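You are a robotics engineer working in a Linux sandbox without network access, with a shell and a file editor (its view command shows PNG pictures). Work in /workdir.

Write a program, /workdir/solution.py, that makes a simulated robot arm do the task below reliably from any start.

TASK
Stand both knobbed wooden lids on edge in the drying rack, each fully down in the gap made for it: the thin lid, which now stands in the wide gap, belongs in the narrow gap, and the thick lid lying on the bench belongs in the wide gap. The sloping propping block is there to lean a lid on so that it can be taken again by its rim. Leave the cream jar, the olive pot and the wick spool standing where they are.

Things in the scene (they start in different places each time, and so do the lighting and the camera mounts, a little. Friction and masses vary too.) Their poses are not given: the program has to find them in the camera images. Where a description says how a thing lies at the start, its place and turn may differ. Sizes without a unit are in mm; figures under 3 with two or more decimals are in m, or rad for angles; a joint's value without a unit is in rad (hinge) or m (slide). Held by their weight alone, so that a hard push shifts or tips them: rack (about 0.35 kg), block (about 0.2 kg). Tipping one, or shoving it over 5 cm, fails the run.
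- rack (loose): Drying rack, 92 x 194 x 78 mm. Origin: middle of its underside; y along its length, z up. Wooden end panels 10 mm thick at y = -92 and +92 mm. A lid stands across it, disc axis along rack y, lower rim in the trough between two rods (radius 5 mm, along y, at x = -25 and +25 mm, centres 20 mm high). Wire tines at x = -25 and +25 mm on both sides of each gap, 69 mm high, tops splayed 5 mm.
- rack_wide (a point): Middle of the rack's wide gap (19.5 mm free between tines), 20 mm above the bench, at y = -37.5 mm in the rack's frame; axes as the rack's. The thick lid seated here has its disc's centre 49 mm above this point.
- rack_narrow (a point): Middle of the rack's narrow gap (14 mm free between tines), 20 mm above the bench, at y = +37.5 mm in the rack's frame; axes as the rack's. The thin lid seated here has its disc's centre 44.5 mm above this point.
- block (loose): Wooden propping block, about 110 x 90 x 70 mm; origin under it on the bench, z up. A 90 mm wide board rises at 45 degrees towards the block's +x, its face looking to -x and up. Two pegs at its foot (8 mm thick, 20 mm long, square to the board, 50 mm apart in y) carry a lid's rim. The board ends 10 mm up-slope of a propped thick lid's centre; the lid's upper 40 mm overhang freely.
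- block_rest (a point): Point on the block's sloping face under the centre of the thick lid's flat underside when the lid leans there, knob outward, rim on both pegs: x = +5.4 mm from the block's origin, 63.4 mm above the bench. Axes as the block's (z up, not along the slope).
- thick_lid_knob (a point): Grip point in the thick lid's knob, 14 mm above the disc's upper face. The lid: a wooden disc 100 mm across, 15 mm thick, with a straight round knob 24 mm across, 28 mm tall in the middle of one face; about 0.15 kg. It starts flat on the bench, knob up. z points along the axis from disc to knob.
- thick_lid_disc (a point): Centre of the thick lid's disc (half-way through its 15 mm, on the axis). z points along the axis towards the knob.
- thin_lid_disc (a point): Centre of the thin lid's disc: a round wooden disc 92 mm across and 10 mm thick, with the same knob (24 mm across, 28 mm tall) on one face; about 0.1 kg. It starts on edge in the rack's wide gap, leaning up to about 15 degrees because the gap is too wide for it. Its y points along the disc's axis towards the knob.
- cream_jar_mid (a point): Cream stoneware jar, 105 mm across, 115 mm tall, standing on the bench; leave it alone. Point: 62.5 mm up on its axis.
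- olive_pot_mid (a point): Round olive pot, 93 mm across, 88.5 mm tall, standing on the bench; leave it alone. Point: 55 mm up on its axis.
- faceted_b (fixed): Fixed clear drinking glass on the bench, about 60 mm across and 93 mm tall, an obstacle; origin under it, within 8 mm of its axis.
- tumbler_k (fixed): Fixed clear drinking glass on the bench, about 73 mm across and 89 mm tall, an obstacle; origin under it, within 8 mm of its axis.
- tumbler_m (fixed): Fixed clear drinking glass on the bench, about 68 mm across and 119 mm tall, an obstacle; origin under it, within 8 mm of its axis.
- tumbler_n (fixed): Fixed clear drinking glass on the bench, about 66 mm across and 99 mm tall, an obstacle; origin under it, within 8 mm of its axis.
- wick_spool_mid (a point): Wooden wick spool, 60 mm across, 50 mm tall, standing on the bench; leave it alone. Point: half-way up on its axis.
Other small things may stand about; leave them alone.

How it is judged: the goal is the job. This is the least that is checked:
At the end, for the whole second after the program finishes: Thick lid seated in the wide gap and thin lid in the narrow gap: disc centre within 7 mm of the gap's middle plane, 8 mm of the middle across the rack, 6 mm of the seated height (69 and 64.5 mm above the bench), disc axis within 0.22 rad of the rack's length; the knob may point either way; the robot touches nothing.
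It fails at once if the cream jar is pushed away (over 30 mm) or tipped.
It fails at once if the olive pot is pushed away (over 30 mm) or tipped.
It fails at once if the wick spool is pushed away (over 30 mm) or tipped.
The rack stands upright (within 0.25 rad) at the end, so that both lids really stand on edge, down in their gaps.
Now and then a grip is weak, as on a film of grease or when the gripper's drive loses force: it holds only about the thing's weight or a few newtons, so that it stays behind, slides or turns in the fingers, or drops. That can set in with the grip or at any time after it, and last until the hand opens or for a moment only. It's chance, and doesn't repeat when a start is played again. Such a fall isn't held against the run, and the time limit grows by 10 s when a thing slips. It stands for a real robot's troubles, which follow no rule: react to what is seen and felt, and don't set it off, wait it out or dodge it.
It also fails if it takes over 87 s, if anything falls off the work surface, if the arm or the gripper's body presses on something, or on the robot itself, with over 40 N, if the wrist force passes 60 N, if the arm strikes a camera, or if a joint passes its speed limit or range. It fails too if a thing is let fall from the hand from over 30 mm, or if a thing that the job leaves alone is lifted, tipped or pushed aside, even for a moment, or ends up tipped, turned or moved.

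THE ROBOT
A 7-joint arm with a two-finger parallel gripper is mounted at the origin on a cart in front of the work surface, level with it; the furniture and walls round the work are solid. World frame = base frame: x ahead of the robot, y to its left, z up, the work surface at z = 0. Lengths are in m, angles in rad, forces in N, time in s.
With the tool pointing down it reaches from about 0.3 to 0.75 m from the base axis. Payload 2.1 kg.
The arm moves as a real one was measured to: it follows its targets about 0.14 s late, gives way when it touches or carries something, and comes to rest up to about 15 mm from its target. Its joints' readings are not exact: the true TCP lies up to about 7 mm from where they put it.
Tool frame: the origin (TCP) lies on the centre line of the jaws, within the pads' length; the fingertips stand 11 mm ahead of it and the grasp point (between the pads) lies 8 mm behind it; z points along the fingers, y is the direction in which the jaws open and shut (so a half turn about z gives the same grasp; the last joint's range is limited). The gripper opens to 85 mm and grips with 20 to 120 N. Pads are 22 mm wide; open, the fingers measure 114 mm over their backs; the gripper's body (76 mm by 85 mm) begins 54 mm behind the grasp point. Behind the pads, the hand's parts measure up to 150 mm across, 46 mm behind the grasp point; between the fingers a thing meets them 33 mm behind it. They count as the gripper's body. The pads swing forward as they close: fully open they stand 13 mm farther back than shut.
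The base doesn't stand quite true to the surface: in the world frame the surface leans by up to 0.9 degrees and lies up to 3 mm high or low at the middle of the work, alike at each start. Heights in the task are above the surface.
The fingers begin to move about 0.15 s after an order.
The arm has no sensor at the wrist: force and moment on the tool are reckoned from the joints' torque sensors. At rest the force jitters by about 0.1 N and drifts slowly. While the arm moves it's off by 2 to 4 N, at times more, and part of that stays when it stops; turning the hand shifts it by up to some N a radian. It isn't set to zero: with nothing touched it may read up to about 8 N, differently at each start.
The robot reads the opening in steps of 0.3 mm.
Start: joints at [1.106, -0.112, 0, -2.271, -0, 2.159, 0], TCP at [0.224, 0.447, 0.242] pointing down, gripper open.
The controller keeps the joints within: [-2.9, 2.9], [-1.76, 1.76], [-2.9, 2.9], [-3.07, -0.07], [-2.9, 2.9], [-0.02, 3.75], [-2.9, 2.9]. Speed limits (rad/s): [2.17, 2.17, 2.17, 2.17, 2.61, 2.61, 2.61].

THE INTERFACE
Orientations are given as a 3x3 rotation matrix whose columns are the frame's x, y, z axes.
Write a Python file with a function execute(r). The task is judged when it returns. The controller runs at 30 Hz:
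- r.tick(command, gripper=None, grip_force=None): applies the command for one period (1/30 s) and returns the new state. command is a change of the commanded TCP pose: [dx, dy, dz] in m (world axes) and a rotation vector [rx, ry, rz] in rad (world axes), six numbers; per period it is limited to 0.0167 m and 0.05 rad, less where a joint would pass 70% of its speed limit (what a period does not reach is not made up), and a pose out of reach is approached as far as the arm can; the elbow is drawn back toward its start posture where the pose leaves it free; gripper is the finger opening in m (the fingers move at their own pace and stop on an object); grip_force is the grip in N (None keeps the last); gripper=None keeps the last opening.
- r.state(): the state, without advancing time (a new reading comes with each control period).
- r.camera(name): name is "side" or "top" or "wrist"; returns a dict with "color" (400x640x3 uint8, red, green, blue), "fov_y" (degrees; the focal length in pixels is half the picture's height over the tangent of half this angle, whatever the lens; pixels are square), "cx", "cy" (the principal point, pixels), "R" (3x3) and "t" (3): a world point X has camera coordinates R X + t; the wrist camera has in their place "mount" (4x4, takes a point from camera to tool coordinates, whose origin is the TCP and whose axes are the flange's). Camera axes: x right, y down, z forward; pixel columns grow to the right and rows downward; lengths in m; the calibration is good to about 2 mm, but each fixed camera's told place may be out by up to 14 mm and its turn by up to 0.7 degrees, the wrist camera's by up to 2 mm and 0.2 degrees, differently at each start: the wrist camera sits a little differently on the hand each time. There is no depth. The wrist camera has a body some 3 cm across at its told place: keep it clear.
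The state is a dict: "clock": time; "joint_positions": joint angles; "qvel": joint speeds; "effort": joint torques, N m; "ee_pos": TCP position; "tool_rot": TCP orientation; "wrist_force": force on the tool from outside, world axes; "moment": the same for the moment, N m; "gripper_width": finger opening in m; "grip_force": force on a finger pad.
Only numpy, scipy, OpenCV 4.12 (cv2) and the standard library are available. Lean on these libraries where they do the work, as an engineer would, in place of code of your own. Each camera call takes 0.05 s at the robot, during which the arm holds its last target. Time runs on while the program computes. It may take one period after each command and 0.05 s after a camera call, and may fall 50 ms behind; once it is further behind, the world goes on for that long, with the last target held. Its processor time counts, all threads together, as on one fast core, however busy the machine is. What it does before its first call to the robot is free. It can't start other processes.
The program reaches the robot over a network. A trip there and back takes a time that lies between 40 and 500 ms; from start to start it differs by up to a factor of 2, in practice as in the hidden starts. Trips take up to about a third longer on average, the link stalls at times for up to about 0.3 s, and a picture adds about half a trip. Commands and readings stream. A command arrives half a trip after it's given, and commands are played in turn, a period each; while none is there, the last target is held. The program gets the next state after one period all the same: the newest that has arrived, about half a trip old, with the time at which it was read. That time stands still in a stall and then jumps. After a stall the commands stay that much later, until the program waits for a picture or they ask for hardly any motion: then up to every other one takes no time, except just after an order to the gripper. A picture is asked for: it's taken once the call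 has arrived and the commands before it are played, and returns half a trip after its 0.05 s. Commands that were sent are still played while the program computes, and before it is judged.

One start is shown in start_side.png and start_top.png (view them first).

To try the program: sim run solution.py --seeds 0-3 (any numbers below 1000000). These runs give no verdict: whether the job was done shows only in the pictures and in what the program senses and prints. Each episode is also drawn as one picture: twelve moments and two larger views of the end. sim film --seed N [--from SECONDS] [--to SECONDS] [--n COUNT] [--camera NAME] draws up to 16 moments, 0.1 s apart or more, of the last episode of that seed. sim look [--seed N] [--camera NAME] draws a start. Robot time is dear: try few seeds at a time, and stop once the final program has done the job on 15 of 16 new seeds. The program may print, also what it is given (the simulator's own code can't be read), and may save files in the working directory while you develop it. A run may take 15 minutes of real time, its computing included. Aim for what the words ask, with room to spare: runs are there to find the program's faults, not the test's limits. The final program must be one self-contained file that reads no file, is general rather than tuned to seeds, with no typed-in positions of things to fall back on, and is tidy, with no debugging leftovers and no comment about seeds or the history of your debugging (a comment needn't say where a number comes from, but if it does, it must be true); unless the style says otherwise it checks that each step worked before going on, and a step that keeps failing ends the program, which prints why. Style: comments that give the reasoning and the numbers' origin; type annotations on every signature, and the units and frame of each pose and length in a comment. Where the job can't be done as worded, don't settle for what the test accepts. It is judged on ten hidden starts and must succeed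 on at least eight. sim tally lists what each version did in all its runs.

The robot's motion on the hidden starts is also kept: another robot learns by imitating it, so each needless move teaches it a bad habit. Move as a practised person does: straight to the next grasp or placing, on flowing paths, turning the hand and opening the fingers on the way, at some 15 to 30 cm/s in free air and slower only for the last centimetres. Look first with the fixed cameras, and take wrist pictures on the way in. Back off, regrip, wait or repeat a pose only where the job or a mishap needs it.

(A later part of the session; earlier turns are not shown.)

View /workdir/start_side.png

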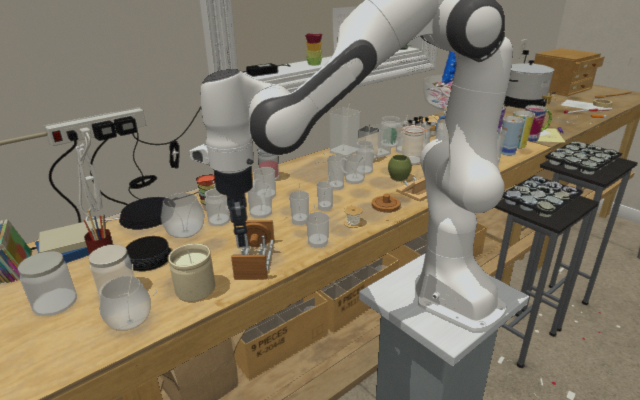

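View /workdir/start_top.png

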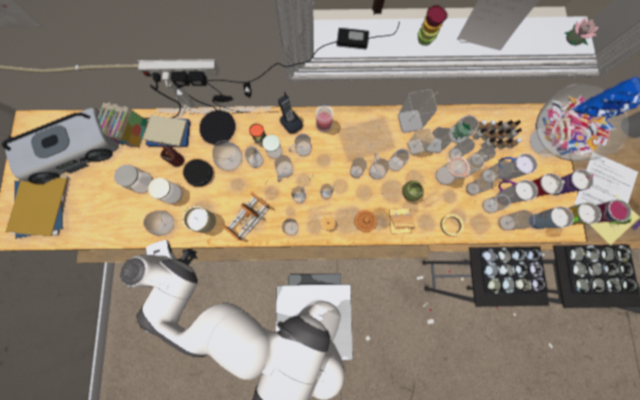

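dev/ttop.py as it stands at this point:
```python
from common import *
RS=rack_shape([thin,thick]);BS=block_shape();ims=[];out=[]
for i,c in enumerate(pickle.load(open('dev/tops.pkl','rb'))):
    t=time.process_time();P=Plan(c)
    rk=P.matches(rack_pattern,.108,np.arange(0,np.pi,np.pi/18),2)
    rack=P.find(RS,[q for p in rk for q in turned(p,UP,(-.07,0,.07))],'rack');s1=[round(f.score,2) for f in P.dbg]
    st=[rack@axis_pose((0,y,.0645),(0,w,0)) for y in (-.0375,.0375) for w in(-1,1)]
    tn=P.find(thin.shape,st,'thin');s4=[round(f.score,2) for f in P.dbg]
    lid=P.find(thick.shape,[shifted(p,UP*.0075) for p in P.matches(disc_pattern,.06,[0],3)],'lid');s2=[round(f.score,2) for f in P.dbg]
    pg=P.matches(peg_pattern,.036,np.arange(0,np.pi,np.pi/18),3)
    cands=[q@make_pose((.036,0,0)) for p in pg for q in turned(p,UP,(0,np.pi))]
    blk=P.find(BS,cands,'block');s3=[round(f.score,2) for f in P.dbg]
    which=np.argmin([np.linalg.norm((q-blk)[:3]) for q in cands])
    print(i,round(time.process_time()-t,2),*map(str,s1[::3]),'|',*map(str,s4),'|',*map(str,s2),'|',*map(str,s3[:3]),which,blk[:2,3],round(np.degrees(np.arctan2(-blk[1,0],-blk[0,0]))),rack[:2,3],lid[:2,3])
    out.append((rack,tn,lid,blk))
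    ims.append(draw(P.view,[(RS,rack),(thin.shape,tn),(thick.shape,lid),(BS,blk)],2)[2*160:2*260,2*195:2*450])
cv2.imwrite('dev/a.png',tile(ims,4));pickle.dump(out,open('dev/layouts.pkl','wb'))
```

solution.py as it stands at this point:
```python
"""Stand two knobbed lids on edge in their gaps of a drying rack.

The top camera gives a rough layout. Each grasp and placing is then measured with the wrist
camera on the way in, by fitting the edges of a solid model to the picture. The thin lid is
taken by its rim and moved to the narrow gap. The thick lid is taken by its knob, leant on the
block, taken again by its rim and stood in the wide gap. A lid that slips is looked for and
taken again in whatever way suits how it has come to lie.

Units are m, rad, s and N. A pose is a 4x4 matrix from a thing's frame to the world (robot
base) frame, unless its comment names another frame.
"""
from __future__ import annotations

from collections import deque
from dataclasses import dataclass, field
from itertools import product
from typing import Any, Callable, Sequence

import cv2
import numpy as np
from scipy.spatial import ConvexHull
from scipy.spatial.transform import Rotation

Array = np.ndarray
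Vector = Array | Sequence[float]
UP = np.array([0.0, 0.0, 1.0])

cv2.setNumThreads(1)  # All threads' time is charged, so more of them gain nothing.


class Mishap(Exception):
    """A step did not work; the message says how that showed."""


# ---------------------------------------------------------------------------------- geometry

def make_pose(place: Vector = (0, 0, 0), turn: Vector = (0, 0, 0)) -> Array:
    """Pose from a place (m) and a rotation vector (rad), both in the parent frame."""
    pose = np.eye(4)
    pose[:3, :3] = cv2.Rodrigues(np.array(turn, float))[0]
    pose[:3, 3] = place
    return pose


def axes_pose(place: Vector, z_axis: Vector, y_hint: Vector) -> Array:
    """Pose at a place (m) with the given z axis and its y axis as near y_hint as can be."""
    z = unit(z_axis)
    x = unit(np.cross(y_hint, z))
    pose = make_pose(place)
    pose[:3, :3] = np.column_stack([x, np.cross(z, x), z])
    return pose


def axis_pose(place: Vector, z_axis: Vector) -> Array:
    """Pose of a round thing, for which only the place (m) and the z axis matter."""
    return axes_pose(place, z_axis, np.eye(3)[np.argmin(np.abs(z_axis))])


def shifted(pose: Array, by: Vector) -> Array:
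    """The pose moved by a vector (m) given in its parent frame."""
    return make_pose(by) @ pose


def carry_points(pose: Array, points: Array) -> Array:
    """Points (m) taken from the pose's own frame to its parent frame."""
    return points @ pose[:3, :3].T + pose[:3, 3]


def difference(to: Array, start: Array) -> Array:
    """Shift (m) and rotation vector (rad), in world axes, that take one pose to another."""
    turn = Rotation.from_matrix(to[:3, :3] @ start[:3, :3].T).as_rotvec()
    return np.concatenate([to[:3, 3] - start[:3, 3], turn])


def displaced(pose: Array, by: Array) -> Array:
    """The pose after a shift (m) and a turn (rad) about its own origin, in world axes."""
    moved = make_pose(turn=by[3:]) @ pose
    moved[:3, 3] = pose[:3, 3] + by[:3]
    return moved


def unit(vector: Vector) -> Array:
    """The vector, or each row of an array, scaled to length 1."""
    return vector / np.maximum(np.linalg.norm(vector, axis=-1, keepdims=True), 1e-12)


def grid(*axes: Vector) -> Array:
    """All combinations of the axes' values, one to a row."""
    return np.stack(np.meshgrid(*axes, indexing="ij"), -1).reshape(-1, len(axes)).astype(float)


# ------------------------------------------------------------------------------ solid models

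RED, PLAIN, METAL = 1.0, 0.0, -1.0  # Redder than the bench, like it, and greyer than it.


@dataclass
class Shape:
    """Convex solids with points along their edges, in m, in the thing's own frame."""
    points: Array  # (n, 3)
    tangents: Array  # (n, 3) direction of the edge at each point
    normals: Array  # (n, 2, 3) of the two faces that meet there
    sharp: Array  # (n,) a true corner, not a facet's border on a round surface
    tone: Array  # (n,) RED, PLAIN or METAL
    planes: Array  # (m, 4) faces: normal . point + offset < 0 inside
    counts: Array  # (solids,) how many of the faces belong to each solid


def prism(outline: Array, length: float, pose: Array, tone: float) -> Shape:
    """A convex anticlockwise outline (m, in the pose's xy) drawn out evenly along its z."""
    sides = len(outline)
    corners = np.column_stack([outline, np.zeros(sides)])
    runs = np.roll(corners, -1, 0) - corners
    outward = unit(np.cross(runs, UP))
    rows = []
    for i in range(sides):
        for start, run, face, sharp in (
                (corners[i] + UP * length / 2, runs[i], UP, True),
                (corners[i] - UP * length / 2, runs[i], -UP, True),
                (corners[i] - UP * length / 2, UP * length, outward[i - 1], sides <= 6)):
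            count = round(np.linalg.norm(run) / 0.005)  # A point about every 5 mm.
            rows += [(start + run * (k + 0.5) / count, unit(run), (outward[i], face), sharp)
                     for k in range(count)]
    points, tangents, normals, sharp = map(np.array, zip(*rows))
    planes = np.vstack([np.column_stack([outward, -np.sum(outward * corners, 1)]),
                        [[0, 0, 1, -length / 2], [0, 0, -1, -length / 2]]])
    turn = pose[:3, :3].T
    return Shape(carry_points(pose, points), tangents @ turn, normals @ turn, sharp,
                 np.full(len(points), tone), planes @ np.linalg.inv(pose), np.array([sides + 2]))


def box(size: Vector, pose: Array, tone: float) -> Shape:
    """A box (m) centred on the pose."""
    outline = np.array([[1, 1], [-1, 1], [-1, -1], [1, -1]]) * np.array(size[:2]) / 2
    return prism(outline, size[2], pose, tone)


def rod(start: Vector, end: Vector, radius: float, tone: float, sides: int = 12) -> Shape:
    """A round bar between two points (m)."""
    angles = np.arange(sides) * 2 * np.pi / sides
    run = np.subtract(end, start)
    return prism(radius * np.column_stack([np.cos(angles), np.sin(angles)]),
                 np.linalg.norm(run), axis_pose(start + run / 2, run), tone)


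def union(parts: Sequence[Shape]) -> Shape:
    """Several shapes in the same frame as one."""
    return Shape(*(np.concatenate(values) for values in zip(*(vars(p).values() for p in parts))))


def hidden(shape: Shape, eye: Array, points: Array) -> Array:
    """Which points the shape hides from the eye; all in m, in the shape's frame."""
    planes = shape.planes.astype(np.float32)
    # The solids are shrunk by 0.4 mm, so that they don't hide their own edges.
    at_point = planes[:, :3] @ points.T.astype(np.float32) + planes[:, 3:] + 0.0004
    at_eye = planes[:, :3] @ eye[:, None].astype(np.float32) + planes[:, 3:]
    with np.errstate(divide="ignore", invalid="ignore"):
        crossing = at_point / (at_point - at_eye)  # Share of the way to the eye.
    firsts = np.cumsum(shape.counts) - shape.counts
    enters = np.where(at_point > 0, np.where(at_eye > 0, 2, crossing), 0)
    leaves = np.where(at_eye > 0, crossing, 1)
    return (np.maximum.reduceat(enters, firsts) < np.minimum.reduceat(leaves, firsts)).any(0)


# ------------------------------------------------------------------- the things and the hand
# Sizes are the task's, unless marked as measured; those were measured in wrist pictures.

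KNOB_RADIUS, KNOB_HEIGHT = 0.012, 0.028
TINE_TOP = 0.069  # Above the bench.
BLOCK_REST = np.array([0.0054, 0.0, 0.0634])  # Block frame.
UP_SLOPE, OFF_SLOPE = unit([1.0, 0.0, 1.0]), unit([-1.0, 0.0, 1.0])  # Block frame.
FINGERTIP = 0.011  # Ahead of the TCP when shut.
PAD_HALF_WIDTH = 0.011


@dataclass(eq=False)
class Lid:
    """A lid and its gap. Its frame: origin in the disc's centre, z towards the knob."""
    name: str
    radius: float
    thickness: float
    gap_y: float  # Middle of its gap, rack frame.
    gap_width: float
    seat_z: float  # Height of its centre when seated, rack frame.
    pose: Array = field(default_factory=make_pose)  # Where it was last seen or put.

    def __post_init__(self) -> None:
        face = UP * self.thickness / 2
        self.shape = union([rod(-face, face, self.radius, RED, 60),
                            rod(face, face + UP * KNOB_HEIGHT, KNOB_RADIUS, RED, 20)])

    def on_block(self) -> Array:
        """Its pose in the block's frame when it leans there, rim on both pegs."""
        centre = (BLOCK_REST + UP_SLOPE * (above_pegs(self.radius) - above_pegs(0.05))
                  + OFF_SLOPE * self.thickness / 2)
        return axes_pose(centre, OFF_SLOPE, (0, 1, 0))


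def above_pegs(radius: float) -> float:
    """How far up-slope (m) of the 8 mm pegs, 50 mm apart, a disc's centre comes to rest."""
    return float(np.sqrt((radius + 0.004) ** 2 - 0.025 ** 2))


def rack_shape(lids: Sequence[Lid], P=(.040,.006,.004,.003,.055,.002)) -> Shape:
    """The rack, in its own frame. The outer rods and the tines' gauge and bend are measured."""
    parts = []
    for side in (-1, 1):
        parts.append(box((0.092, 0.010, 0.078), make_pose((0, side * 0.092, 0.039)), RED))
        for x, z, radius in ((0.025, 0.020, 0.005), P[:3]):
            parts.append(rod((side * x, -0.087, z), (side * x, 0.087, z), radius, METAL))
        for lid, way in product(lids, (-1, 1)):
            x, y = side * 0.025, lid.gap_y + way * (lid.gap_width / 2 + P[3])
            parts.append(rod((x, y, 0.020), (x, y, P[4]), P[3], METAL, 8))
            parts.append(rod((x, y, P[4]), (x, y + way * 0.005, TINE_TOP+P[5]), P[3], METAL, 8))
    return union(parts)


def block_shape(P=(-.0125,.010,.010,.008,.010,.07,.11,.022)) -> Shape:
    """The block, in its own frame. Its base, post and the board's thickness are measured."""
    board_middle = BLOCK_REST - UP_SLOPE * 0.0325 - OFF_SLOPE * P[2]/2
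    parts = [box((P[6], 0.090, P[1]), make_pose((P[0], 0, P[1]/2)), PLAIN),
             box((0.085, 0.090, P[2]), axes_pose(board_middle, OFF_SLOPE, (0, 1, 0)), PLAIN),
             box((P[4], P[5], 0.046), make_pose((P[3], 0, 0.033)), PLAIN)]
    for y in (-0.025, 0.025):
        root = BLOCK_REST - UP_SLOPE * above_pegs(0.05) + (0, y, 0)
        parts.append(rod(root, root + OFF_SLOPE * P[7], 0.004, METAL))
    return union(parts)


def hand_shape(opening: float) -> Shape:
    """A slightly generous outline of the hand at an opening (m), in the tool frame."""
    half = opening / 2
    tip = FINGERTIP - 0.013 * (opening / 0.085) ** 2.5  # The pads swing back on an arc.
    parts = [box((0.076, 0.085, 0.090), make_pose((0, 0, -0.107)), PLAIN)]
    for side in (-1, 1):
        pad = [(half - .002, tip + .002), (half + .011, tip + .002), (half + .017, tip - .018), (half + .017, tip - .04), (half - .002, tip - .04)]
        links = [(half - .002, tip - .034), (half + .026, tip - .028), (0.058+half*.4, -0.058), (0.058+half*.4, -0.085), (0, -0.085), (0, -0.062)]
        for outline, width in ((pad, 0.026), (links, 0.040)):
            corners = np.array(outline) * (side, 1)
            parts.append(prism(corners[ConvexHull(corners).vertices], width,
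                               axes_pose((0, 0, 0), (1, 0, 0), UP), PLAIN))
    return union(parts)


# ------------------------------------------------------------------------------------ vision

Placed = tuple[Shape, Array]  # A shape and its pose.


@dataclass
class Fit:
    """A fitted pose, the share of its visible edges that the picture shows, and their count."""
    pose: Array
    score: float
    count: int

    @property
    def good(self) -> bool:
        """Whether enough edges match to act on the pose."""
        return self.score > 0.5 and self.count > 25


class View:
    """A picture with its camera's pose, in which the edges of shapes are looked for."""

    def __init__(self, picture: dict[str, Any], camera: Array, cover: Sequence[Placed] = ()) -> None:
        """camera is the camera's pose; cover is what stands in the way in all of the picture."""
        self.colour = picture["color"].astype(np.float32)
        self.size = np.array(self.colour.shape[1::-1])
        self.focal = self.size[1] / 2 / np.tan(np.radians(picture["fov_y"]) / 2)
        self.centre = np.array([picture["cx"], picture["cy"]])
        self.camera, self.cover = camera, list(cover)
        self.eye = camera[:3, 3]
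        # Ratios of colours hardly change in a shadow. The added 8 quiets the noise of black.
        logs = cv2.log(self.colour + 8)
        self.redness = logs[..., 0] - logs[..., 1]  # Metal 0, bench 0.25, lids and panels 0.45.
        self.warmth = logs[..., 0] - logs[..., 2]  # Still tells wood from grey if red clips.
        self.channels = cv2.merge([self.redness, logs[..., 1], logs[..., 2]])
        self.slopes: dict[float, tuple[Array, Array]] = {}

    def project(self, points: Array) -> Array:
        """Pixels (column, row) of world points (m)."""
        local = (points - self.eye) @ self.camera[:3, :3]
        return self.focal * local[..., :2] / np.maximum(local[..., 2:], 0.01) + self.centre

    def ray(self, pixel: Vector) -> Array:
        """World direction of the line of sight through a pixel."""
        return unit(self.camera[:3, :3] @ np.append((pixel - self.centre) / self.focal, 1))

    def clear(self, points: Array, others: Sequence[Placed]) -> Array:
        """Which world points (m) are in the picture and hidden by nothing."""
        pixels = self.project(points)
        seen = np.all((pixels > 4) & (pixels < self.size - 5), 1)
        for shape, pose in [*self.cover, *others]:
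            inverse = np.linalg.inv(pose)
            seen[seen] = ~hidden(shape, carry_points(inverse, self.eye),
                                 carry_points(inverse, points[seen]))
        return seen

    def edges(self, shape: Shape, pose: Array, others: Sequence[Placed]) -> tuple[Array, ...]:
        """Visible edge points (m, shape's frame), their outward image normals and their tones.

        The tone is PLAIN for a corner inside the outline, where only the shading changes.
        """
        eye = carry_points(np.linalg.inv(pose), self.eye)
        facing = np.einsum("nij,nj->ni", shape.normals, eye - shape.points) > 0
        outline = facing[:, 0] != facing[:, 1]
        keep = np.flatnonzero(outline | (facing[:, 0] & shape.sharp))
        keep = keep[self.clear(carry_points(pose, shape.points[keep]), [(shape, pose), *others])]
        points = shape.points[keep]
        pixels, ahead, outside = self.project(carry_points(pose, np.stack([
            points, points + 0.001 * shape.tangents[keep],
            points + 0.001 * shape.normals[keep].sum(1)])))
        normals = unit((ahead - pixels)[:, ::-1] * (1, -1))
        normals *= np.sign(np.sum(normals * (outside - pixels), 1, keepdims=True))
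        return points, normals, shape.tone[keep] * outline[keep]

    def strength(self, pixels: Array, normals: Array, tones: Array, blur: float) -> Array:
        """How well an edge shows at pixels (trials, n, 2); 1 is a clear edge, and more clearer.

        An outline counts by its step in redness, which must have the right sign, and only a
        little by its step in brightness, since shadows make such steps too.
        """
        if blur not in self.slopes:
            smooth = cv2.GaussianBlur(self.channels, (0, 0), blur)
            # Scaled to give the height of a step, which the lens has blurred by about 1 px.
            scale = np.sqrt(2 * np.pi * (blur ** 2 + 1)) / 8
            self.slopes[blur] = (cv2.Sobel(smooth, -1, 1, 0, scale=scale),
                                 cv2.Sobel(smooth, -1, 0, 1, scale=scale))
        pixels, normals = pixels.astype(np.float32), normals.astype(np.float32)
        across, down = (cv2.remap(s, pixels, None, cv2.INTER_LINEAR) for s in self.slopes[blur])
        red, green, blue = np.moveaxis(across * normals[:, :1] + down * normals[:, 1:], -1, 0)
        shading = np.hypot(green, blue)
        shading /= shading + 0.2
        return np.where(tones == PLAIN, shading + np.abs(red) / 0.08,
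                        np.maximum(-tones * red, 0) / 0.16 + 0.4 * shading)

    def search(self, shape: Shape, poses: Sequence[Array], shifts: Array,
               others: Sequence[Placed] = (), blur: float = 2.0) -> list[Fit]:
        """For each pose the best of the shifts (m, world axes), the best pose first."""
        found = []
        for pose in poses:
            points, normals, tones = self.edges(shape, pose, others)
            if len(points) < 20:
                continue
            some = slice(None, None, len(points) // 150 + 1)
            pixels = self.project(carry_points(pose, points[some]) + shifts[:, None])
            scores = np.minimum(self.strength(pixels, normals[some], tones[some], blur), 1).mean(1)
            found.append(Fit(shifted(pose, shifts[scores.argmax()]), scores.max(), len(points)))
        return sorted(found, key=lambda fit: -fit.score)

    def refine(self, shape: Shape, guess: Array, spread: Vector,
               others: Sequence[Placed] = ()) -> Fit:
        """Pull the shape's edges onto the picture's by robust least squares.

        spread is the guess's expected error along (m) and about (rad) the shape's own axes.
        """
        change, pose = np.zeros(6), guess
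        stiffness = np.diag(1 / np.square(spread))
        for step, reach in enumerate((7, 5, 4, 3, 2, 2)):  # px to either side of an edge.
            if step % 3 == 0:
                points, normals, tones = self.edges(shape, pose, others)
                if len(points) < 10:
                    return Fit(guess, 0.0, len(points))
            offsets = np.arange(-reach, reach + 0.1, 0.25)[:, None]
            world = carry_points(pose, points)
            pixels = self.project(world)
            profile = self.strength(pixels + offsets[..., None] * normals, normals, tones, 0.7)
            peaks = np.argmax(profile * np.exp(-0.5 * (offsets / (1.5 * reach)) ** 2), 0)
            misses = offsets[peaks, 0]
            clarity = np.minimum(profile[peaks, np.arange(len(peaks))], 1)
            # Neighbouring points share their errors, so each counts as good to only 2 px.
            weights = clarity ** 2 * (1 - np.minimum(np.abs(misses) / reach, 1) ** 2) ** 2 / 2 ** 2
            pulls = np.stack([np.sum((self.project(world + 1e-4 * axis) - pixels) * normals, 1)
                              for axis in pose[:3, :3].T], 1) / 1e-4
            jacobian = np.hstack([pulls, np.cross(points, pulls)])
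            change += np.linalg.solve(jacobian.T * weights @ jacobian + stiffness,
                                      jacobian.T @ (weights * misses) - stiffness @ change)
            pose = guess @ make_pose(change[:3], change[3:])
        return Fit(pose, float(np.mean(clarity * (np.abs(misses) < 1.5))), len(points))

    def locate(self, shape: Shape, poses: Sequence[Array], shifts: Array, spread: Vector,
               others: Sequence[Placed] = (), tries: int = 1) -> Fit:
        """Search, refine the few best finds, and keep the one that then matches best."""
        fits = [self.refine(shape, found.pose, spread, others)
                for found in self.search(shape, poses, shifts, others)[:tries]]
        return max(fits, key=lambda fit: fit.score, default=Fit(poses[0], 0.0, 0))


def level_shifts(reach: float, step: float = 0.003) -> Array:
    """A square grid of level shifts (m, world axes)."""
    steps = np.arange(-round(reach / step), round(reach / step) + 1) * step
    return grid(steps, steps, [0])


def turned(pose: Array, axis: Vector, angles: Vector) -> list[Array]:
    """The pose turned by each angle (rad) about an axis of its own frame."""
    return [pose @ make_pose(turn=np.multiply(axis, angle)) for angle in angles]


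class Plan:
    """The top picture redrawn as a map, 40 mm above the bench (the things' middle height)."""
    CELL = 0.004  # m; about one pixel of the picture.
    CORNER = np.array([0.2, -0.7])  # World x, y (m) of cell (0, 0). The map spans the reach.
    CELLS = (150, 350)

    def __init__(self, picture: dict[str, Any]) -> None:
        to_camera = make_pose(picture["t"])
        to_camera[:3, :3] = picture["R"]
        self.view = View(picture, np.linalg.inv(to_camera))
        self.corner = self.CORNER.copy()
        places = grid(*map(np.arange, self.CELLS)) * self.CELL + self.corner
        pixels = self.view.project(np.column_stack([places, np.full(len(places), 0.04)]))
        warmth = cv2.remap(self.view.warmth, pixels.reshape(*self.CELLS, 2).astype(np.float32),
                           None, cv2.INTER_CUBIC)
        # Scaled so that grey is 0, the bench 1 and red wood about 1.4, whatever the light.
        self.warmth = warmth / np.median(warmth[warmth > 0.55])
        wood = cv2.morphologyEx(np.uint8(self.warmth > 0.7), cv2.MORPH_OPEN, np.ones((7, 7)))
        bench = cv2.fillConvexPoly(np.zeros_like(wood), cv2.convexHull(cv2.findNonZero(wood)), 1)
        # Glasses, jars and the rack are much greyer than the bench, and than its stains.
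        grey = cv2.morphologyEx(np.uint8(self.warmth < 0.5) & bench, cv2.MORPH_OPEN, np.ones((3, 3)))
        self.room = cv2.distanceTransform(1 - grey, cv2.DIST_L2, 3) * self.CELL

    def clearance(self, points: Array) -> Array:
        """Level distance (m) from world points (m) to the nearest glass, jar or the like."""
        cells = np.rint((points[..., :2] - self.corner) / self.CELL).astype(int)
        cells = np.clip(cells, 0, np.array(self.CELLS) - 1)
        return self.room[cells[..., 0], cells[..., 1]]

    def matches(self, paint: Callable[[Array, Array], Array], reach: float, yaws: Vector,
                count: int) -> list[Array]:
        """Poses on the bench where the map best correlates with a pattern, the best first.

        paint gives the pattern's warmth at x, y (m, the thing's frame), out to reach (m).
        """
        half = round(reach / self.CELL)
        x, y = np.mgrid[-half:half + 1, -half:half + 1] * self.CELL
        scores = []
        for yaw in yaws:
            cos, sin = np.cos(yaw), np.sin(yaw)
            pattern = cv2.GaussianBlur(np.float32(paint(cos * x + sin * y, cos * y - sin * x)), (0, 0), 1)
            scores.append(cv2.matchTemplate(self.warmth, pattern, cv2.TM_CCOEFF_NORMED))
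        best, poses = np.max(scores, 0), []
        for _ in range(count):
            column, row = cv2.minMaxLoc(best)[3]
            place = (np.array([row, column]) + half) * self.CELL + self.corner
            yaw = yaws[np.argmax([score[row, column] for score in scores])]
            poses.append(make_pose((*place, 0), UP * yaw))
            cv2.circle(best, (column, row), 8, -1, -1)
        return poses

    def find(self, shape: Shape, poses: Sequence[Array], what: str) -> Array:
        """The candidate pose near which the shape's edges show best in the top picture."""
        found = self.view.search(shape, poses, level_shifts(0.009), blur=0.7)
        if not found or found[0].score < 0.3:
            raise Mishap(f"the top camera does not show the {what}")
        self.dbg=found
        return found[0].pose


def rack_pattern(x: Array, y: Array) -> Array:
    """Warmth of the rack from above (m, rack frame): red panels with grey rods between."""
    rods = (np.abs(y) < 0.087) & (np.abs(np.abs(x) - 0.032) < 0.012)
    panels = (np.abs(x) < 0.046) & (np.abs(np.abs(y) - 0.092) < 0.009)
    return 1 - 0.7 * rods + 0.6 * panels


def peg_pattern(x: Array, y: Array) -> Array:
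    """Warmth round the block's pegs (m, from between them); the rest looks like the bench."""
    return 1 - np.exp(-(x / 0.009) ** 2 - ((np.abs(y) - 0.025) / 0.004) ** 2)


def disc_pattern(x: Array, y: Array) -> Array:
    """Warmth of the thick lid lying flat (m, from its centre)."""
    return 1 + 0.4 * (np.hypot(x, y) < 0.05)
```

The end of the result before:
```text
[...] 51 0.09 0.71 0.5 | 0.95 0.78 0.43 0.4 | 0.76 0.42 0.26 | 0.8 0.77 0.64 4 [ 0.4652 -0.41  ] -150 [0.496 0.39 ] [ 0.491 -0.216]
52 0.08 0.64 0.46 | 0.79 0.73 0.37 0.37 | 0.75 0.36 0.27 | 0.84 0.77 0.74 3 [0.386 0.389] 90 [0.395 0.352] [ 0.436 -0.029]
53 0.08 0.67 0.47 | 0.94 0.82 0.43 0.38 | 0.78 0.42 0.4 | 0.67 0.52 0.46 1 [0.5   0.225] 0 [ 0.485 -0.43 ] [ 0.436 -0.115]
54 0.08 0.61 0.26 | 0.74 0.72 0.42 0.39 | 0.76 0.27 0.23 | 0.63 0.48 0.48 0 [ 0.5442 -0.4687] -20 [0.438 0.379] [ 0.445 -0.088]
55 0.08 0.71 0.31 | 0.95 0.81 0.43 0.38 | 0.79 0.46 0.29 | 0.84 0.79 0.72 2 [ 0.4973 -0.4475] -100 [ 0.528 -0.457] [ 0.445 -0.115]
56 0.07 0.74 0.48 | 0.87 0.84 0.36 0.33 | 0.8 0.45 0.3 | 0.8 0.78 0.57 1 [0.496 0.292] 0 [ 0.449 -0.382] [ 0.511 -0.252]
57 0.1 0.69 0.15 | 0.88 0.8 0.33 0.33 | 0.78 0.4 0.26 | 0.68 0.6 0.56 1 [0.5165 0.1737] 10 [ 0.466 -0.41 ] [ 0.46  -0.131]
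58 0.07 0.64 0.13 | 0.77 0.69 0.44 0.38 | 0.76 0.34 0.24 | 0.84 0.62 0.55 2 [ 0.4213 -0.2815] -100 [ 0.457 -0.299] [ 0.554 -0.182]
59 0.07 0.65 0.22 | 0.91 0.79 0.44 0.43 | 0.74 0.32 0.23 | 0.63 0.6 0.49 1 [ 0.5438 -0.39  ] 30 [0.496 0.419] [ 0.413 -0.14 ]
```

```bash
cd /workdir; python3 - <<'EOF'
import re
s=open('dev/p3_vision.py').read()
s=s.replace('''                count: int) -> list[Array]:
        """Poses on the bench where the map best correlates with a pattern, the best first.

        paint gives the pattern's warmth at x, y (m, the thing's frame), out to reach (m).
''','''                count: int, room: float = 0.0) -> list[Array]:
        """Poses on the bench where the map best correlates with a pattern, the best first.

        paint gives the pattern's warmth at x, y (m, the thing's frame), out to reach (m).
        Places with something grey nearer than room (m) are passed over.
''')
s=s.replace('''        best, poses = np.max(scores, 0), []
''','''        best, poses = np.max(scores, 0), []
        best[self.room[half:-half, half:-half] < room] = -1
        self.ncc=[]
''').replace("            cv2.circle(best","            self.ncc.append(str(round(best[row,column],2)))\n            cv2.circle(best")
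s=s.replace("np.uint8(self.warmth < 0.5) & bench, cv2.MORPH_OPEN, np.ones((3, 3)))\n        self.room = cv2.distanceTransform(1 - grey, cv2.DIST_L2, 3) * self.CELL","np.uint8(self.warmth < 0.55) & bench, cv2.MORPH_OPEN, np.ones((3, 3)))\n        self.room = cv2.distanceTransform(1 - grey, cv2.DIST_L2, 3) * self.CELL")
open('dev/p3_vision.py','w').write(s)
s=open('dev/ttop.py').read()
s=s.replace("np.pi/18),3)\n","np.pi/18),3,.03);pg=pg[:1]\n").replace("which,blk","P.ncc,blk").replace("*map(str,s1[::3]),'|',*map(str,s4),'|',*map(str,s2),'|',","").replace(",rack[:2,3],lid[:2,3])",")")
s+='''
cv2.imwrite('dev/b.png',tile([np.flip(np.clip(Plan(c).room*4000,0,255).astype('u1')) for c in pickle.load(open('dev/tops.pkl','rb'))[:24]],4))
'''
open('dev/ttop.py','w').write(s)
EOF
cat dev/p[1-9]_*.py > solution.py; export OMP_NUM_THREADS=1; python3 dev/ttop.py
```

View /workdir/dev/b.png

```text
0 0.13 0.77 0.58 ['0.94', '0.7', '0.66'] [0.5605 0.2127] 10
1 0.12 0.65 0.52 ['0.76', '0.64', '0.62'] [ 0.5275 -0.3583] 10
2 0.11 0.81 0.58 ['0.9', '0.69', '0.6'] [0.4835 0.3473] -10
3 0.11 0.7 0.49 ['0.93', '0.63', '0.62'] [0.396 0.364] 0
4 0.11 0.83 0.59 ['0.76', '0.7', '0.62'] [ 0.5025 -0.3027] -10
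5 0.11 0.77 0.59 ['0.84', '0.72', '0.68'] [0.5438 0.246 ] -30
6 0.11 0.47 0.39 ['0.69', '0.55', '0.53'] [0.5362 0.1947] 20
7 0.11 0.77 0.53 ['0.87', '0.6', '0.57'] [ 0.4145 -0.3823] 10
8 0.11 0.58 0.5 ['0.6', '0.59', '0.58'] [0.407 0.273] 0
9 0.11 0.79 0.58 ['0.92', '0.66', '0.6'] [0.3984 0.3419] 40
10 0.11 0.73 0.54 ['0.84', '0.64', '0.63'] [ 0.5172 -0.4123] 20
11 0.11 0.79 0.53 ['0.93', '0.6', '0.6'] [ 0.3992 -0.3437] -20
12 0.11 0.48 0.43 ['0.71', '0.62', '0.62'] [ 0.4938 -0.385 ] -30
13 0.11 0.68 0.45 ['0.87', '0.62', '0.61'] [ 0.4582 -0.4027] -20
14 0.11 0.47 0.46 ['0.71', '0.64', '0.6'] [ 0.3795 -0.4113] 10
15 0.11 0.78 0.54 ['0.88', '0.7', '0.66'] [ 0.485 -0.283] 0
16 0.11 0.74 0.55 ['0.89', '0.73', '0.63'] [ 0.4055 -0.3333] 10
17 0.12 0.66 0.43 ['0.84', '0.67', '0.62'] [ 0.395 -0.435] 0
18 0.12 0.39 0.37 ['0.58', '0.55', '0.54'] [ 0.442 -0.357] -180
19 0.12 0.54 0.44 ['0.68', '0.67', '0.62'] [ 0.445 -0.357] -180
20 0.11 0.5 0.49 ['0.59', '0.58', '0.57'] [ 0.425 -0.152] -90
21 0.12 0.68 0.41 ['0.83', '0.63', '0.63'] [0.5058 0.24  ] -30
22 0.11 0.54 0.34 ['0.66', '0.64', '0.62'] [ 0.428 -0.231] 90
23 0.11 0.47 0.46 ['0.66', '0.65', '0.6'] [ 0.4892 -0.373 ] -150
24 0.11 0.84 0.64 ['0.7', '0.6', '0.6'] [0.534 0.364] 0
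25 0.11 0.78 0.59 ['0.79', '0.63', '0.61'] [0.5555 0.2567] 10
26 0.11 0.44 0.39 ['0.65', '0.59', '0.59'] [ 0.4772 -0.351 ] -150
27 0.11 0.75 0.54 ['0.88', '0.63', '0.61'] [ 0.5195 -0.4057] -10
28 0.11 0.53 0.52 ['0.64', '0.6', '0.6'] [ 0.418 -0.457] -180
29 0.11 0.54 0.46 ['0.73', '0.65', '0.61'] [ 0.4864 -0.2159] -40
30 0.11 0.64 0.57 ['0.59', '0.57', '0.55'] [ 0.209 -0.64 ] 0
31 0.11 0.77 0.68 ['0.77', '0.7', '0.61'] [ 0.5255 -0.4457] -10
32 0.11 0.72 0.6 ['0.89', '0.61', '0.6'] [0.5402 0.3497] 20
33 0.11 0.7 0.61 ['0.87', '0.72', '0.65'] [ 0.433 -0.475] 0
34 0.11 0.77 0.57 ['0.78', '0.62', '0.6'] [0.4472 0.2277] 20
35 0.12 0.62 0.47 ['0.89', '0.65', '0.61'] [0.4218 0.398 ] 30
36 0.11 0.61 0.43 ['0.8', '0.67', '0.61'] [ 0.4555 -0.4313] 10
37 0.11 0.62 0.6 ['0.61', '0.56', '0.54'] [ 0.217 -0.62 ] 0
38 0.11 0.74 0.49 ['0.9', '0.68', '0.66'] [ 0.3935 -0.4647] -10
39 0.11 0.6 0.59 ['0.62', '0.61', '0.56'] [ 0.217 -0.628] 0
40 0.11 0.64 0.48 ['0.91', '0.74', '0.67'] [0.565 0.235] 0
41 0.11 0.69 0.42 ['0.91', '0.65', '0.64'] [ 0.4475 -0.3453] 10
42 0.11 0.63 0.47 ['0.91', '0.71', '0.69'] [0.5112 0.2647] 20
43 0.11 0.77 0.58 ['0.71', '0.62', '0.6'] [0.4605 0.2633] -10
44 0.11 0.65 0.51 ['0.93', '0.66', '0.62'] [0.4062 0.3367] 20
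45 0.11 0.63 0.47 ['0.77', '0.62', '0.58'] [ 0.5062 -0.2943] 20
46 0.11 0.82 0.61 ['0.76', '0.59', '0.54'] [0.3962 0.2727] 20
47 0.11 0.43 0.38 ['0.62', '0.59', '0.59'] [ 0.4385 -0.3573] 170
48 0.11 0.71 0.5 ['0.9', '0.69', '0.61'] [0.4355 0.3247] 10
49 0.11 0.34 0.32 ['0.6', '0.59', '0.53'] [ 0.461 -0.357] -180
50 0.11 0.43 0.42 ['0.67', '0.62', '0.6'] [ 0.4074 -0.4141] 40
51 0.11 0.58 0.53 ['0.65', '0.61', '0.56'] [ 0.5997 -0.4512] -70
52 0.12 0.57 0.53 ['0.67', '0.63', '0.57'] [ 0.386 -0.357] 0
53 0.11 0.45 0.42 ['0.68', '0.61', '0.6'] [0.583  0.2202] -120
54 0.09 0.63 0.46 ['0.85', '0.71', '0.66'] [ 0.5442 -0.4687] -20
55 0.07 0.72 0.53 ['0.92', '0.62', '0.6'] [0.4932 0.2047] 20
56 0.07 0.8 0.56 ['0.88', '0.68', '0.61'] [0.496 0.292] 0
57 0.07 0.6 0.56 ['0.61', '0.55', '0.55'] [ 0.206 -0.629] 0
58 0.08 0.55 0.5 ['0.61', '0.6', '0.58'] [ 0.217 -0.64 ] 0
59 0.07 0.46 0.38 ['0.66', '0.65', '0.61'] [ 0.5224 -0.3581] 40
```

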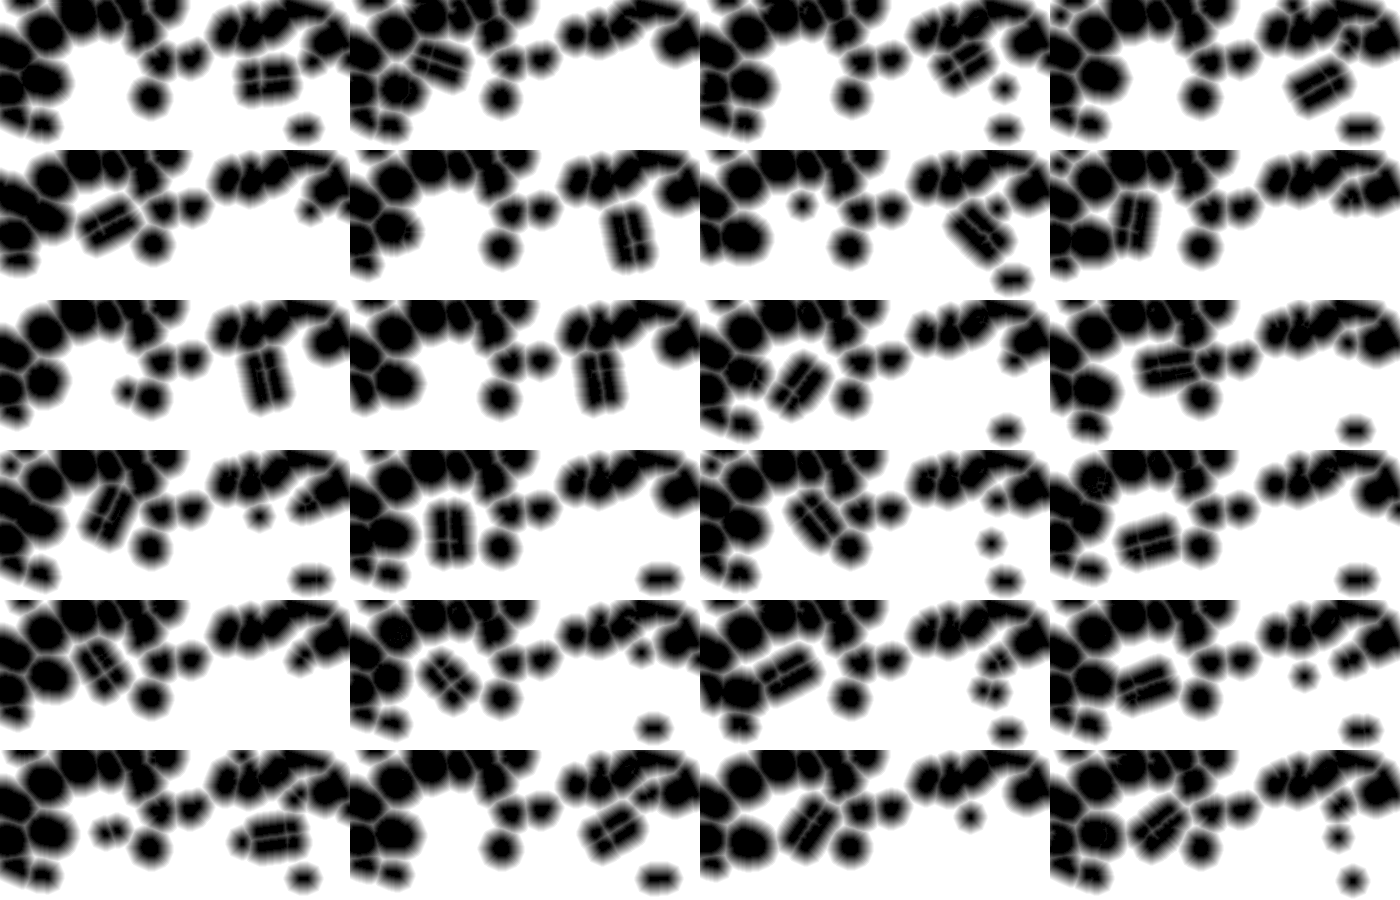

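```bash
cd /workdir; python3 - <<'EOF'
s=open('dev/p3_vision.py').read()
a=s.index("        warmth = cv2.remap(self.view.warmth");b=s.index("    def clearance")
s=s[:a]+'''        warmth = cv2.remap(self.view.warmth * (self.view.redness > -0.03),  # Green counts as grey.
                           pixels.reshape(*self.CELLS, 2).astype(np.float32), None, cv2.INTER_CUBIC)
        # Scaled so that grey is 0, the bench 1 and red wood about 1.4, whatever the light.
        self.warmth = warmth / np.median(warmth[warmth > 0.55])
        wood = cv2.morphologyEx(np.uint8(self.warmth > 0.7), cv2.MORPH_OPEN, np.ones((7, 7)))
        bench = cv2.fillConvexPoly(np.zeros_like(wood), cv2.convexHull(cv2.findNonZero(wood)), 1)
        # Glasses, jars and the rack are greyer than the bench's stains and larger than pegs.
        grey = cv2.morphologyEx(np.uint8(self.warmth < 0.6), cv2.MORPH_OPEN, np.ones((5, 5)))
        self.room = cv2.distanceTransform(1 - (grey & bench), cv2.DIST_L2, 3) * self.CELL
        # Where nearly all of a 76 mm square is the colour of plain wood.
        self.plain = cv2.blur(np.float32(np.abs(self.warmth - 1) < 0.35), (19, 19)) > 0.85

'''+s[b:]
s=s.replace("count: int, room: float = 0.0)","count: int, on_plain: bool = False)").replace("Places with something grey nearer than room (m) are passed over.","on_plain admits only places that have plain wood round them.")
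s=s.replace("        best[self.room[half:-half, half:-half] < room] = -1\n","        if on_plain:\n            best *= self.plain[half:-half, half:-half]\n")
open('dev/p3_vision.py','w').write(s)
s=open('dev/ttop.py').read()
s=s.replace("3,.03);","3,True);")
open('dev/ttop.py','w').write(s)
EOF
cat dev/p[1-9]_*.py > solution.py; export OMP_NUM_THREADS=1; python3 dev/ttop.py
```

View /workdir/dev/a.png

```text
0 0.09 0.77 0.58 ['0.94', '0.7', '0.66'] [0.5605 0.2127] 10
1 0.09 0.65 0.52 ['0.76', '0.64', '0.61'] [ 0.5275 -0.3583] 10
2 0.09 0.81 0.58 ['0.9', '0.69', '0.58'] [0.4835 0.3473] -10
3 0.08 0.7 0.49 ['0.93', '0.63', '0.56'] [0.396 0.364] 0
4 0.09 0.83 0.59 ['0.76', '0.7', '0.59'] [ 0.5025 -0.3027] -10
5 0.09 0.77 0.59 ['0.84', '0.72', '0.68'] [0.5438 0.246 ] -30
6 0.08 0.77 0.55 ['0.84', '0.69', '0.62'] [0.5305 0.2733] -10
7 0.08 0.77 0.53 ['0.87', '0.57', '0.57'] [ 0.4145 -0.3823] 10
8 0.07 0.91 0.64 ['0.74', '0.6', '0.59'] [0.3915 0.2183] -10
9 0.08 0.79 0.58 ['0.92', '0.66', '0.6'] [0.3984 0.3419] 40
10 0.08 0.73 0.54 ['0.84', '0.64', '0.63'] [ 0.5172 -0.4123] 20
11 0.08 0.79 0.53 ['0.93', '0.6', '0.55'] [ 0.3992 -0.3437] -20
12 0.09 0.69 0.54 ['0.82', '0.71', '0.62'] [ 0.4895 -0.3577] -10
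13 0.1 0.68 0.45 ['0.87', '0.62', '0.6'] [ 0.4582 -0.4027] -20
14 0.1 0.73 0.53 ['0.92', '0.71', '0.66'] [ 0.3845 -0.4503] 10
15 0.1 0.78 0.54 ['0.88', '0.7', '0.66'] [ 0.485 -0.283] 0
16 0.1 0.74 0.55 ['0.89', '0.73', '0.63'] [ 0.4055 -0.3333] 10
17 0.1 0.66 0.43 ['0.84', '0.67', '0.62'] [ 0.395 -0.435] 0
18 0.1 0.62 0.59 ['0.95', '0.67', '0.66'] [ 0.3925 -0.4537] -10
19 0.1 0.83 0.5 ['0.93', '0.7', '0.68'] [ 0.4605 -0.3533] 10
20 0.1 0.5 0.49 ['0.59', '0.59', '0.57'] [ 0.425 -0.152] -90
21 0.1 0.68 0.41 ['0.83', '0.63', '0.63'] [0.5058 0.24  ] -30
22 0.1 0.77 0.52 ['0.76', '0.66', '0.63'] [ 0.5032 -0.4203] 20
23 0.1 0.56 0.5 ['0.9', '0.69', '0.66'] [ 0.4988 -0.4383] 160
24 0.1 0.84 0.64 ['0.7', '0.6', '0.59'] [0.534 0.364] 0
25 0.1 0.78 0.59 ['0.79', '0.63', '0.59'] [0.5555 0.2567] 10
26 0.1 0.56 0.42 ['0.92', '0.7', '0.65'] [ 0.4155 -0.4047] -10
27 0.09 0.75 0.54 ['0.88', '0.63', '0.61'] [ 0.5195 -0.4057] -10
28 0.09 0.67 0.53 ['0.92', '0.72', '0.66'] [ 0.4475 -0.4613] 10
29 0.09 0.72 0.46 ['0.9', '0.73', '0.65'] [ 0.472 -0.292] 0
30 0.09 0.65 0.46 ['0.83', '0.63', '0.55'] [0.4405 0.2993] -10
31 0.09 0.77 0.68 ['0.77', '0.7', '0.61'] [ 0.5255 -0.4457] -10
32 0.09 0.72 0.6 ['0.89', '0.61', '0.6'] [0.5402 0.3497] 20
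33 0.07 0.7 0.61 ['0.87', '0.72', '0.65'] [ 0.433 -0.475] 0
34 0.08 0.77 0.57 ['0.78', '0.62', '0.6'] [0.4472 0.2277] 20
35 0.08 0.62 0.47 ['0.89', '0.65', '0.61'] [0.4218 0.398 ] 30
36 0.08 0.61 0.43 ['0.8', '0.67', '0.61'] [ 0.4555 -0.4313] 10
37 0.07 0.66 0.44 ['0.93', '0.72', '0.7'] [0.5535 0.2503] -10
38 0.07 0.74 0.49 ['0.9', '0.68', '0.66'] [ 0.3935 -0.4647] -10
39 0.07 0.76 0.56 ['0.95', '0.68', '0.64'] [0.4765 0.2083] -10
40 0.07 0.64 0.48 ['0.91', '0.74', '0.67'] [0.565 0.235] 0
41 0.07 0.69 0.42 ['0.91', '0.65', '0.64'] [ 0.4475 -0.3453] 10
42 0.07 0.63 0.47 ['0.91', '0.71', '0.69'] [0.5112 0.2647] 20
43 0.07 0.77 0.58 ['0.71', '0.6', '0.6'] [0.4605 0.2633] -10
44 0.07 0.65 0.51 ['0.93', '0.66', '0.61'] [0.4062 0.3367] 20
45 0.07 0.63 0.47 ['0.77', '0.58', '0.55'] [ 0.5062 -0.2943] 20
46 0.07 0.82 0.61 ['0.76', '0.59', '0.54'] [0.3962 0.2727] 20
47 0.07 0.67 0.43 ['0.87', '0.62', '0.61'] [ 0.4775 -0.4173] 10
48 0.07 0.71 0.5 ['0.9', '0.69', '0.59'] [0.4355 0.3247] 10
49 0.07 0.78 0.51 ['0.9', '0.65', '0.62'] [ 0.5478 -0.43  ] 30
50 0.07 0.52 0.42 ['0.91', '0.72', '0.69'] [ 0.4055 -0.4197] -10
51 0.07 0.64 0.54 ['0.9', '0.72', '0.65'] [ 0.5395 -0.4663] 10
52 0.07 0.69 0.57 ['0.92', '0.67', '0.63'] [ 0.3925 -0.2617] -10
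53 0.07 0.67 0.46 ['0.91', '0.68', '0.65'] [0.5   0.225] 0
54 0.07 0.63 0.46 ['0.85', '0.71', '0.66'] [ 0.5442 -0.4687] -20
55 0.07 0.72 0.53 ['0.92', '0.62', '0.6'] [0.4932 0.2047] 20
56 0.07 0.8 0.56 ['0.88', '0.68', '0.6'] [0.496 0.292] 0
57 0.07 0.68 0.47 ['0.93', '0.63', '0.56'] [0.5165 0.1737] 10
58 0.07 0.55 0.51 ['0.83', '0.65', '0.63'] [0.5435 0.3573] -10
59 0.07 0.63 0.6 ['0.87', '0.76', '0.66'] [ 0.5438 -0.39  ] 30
```

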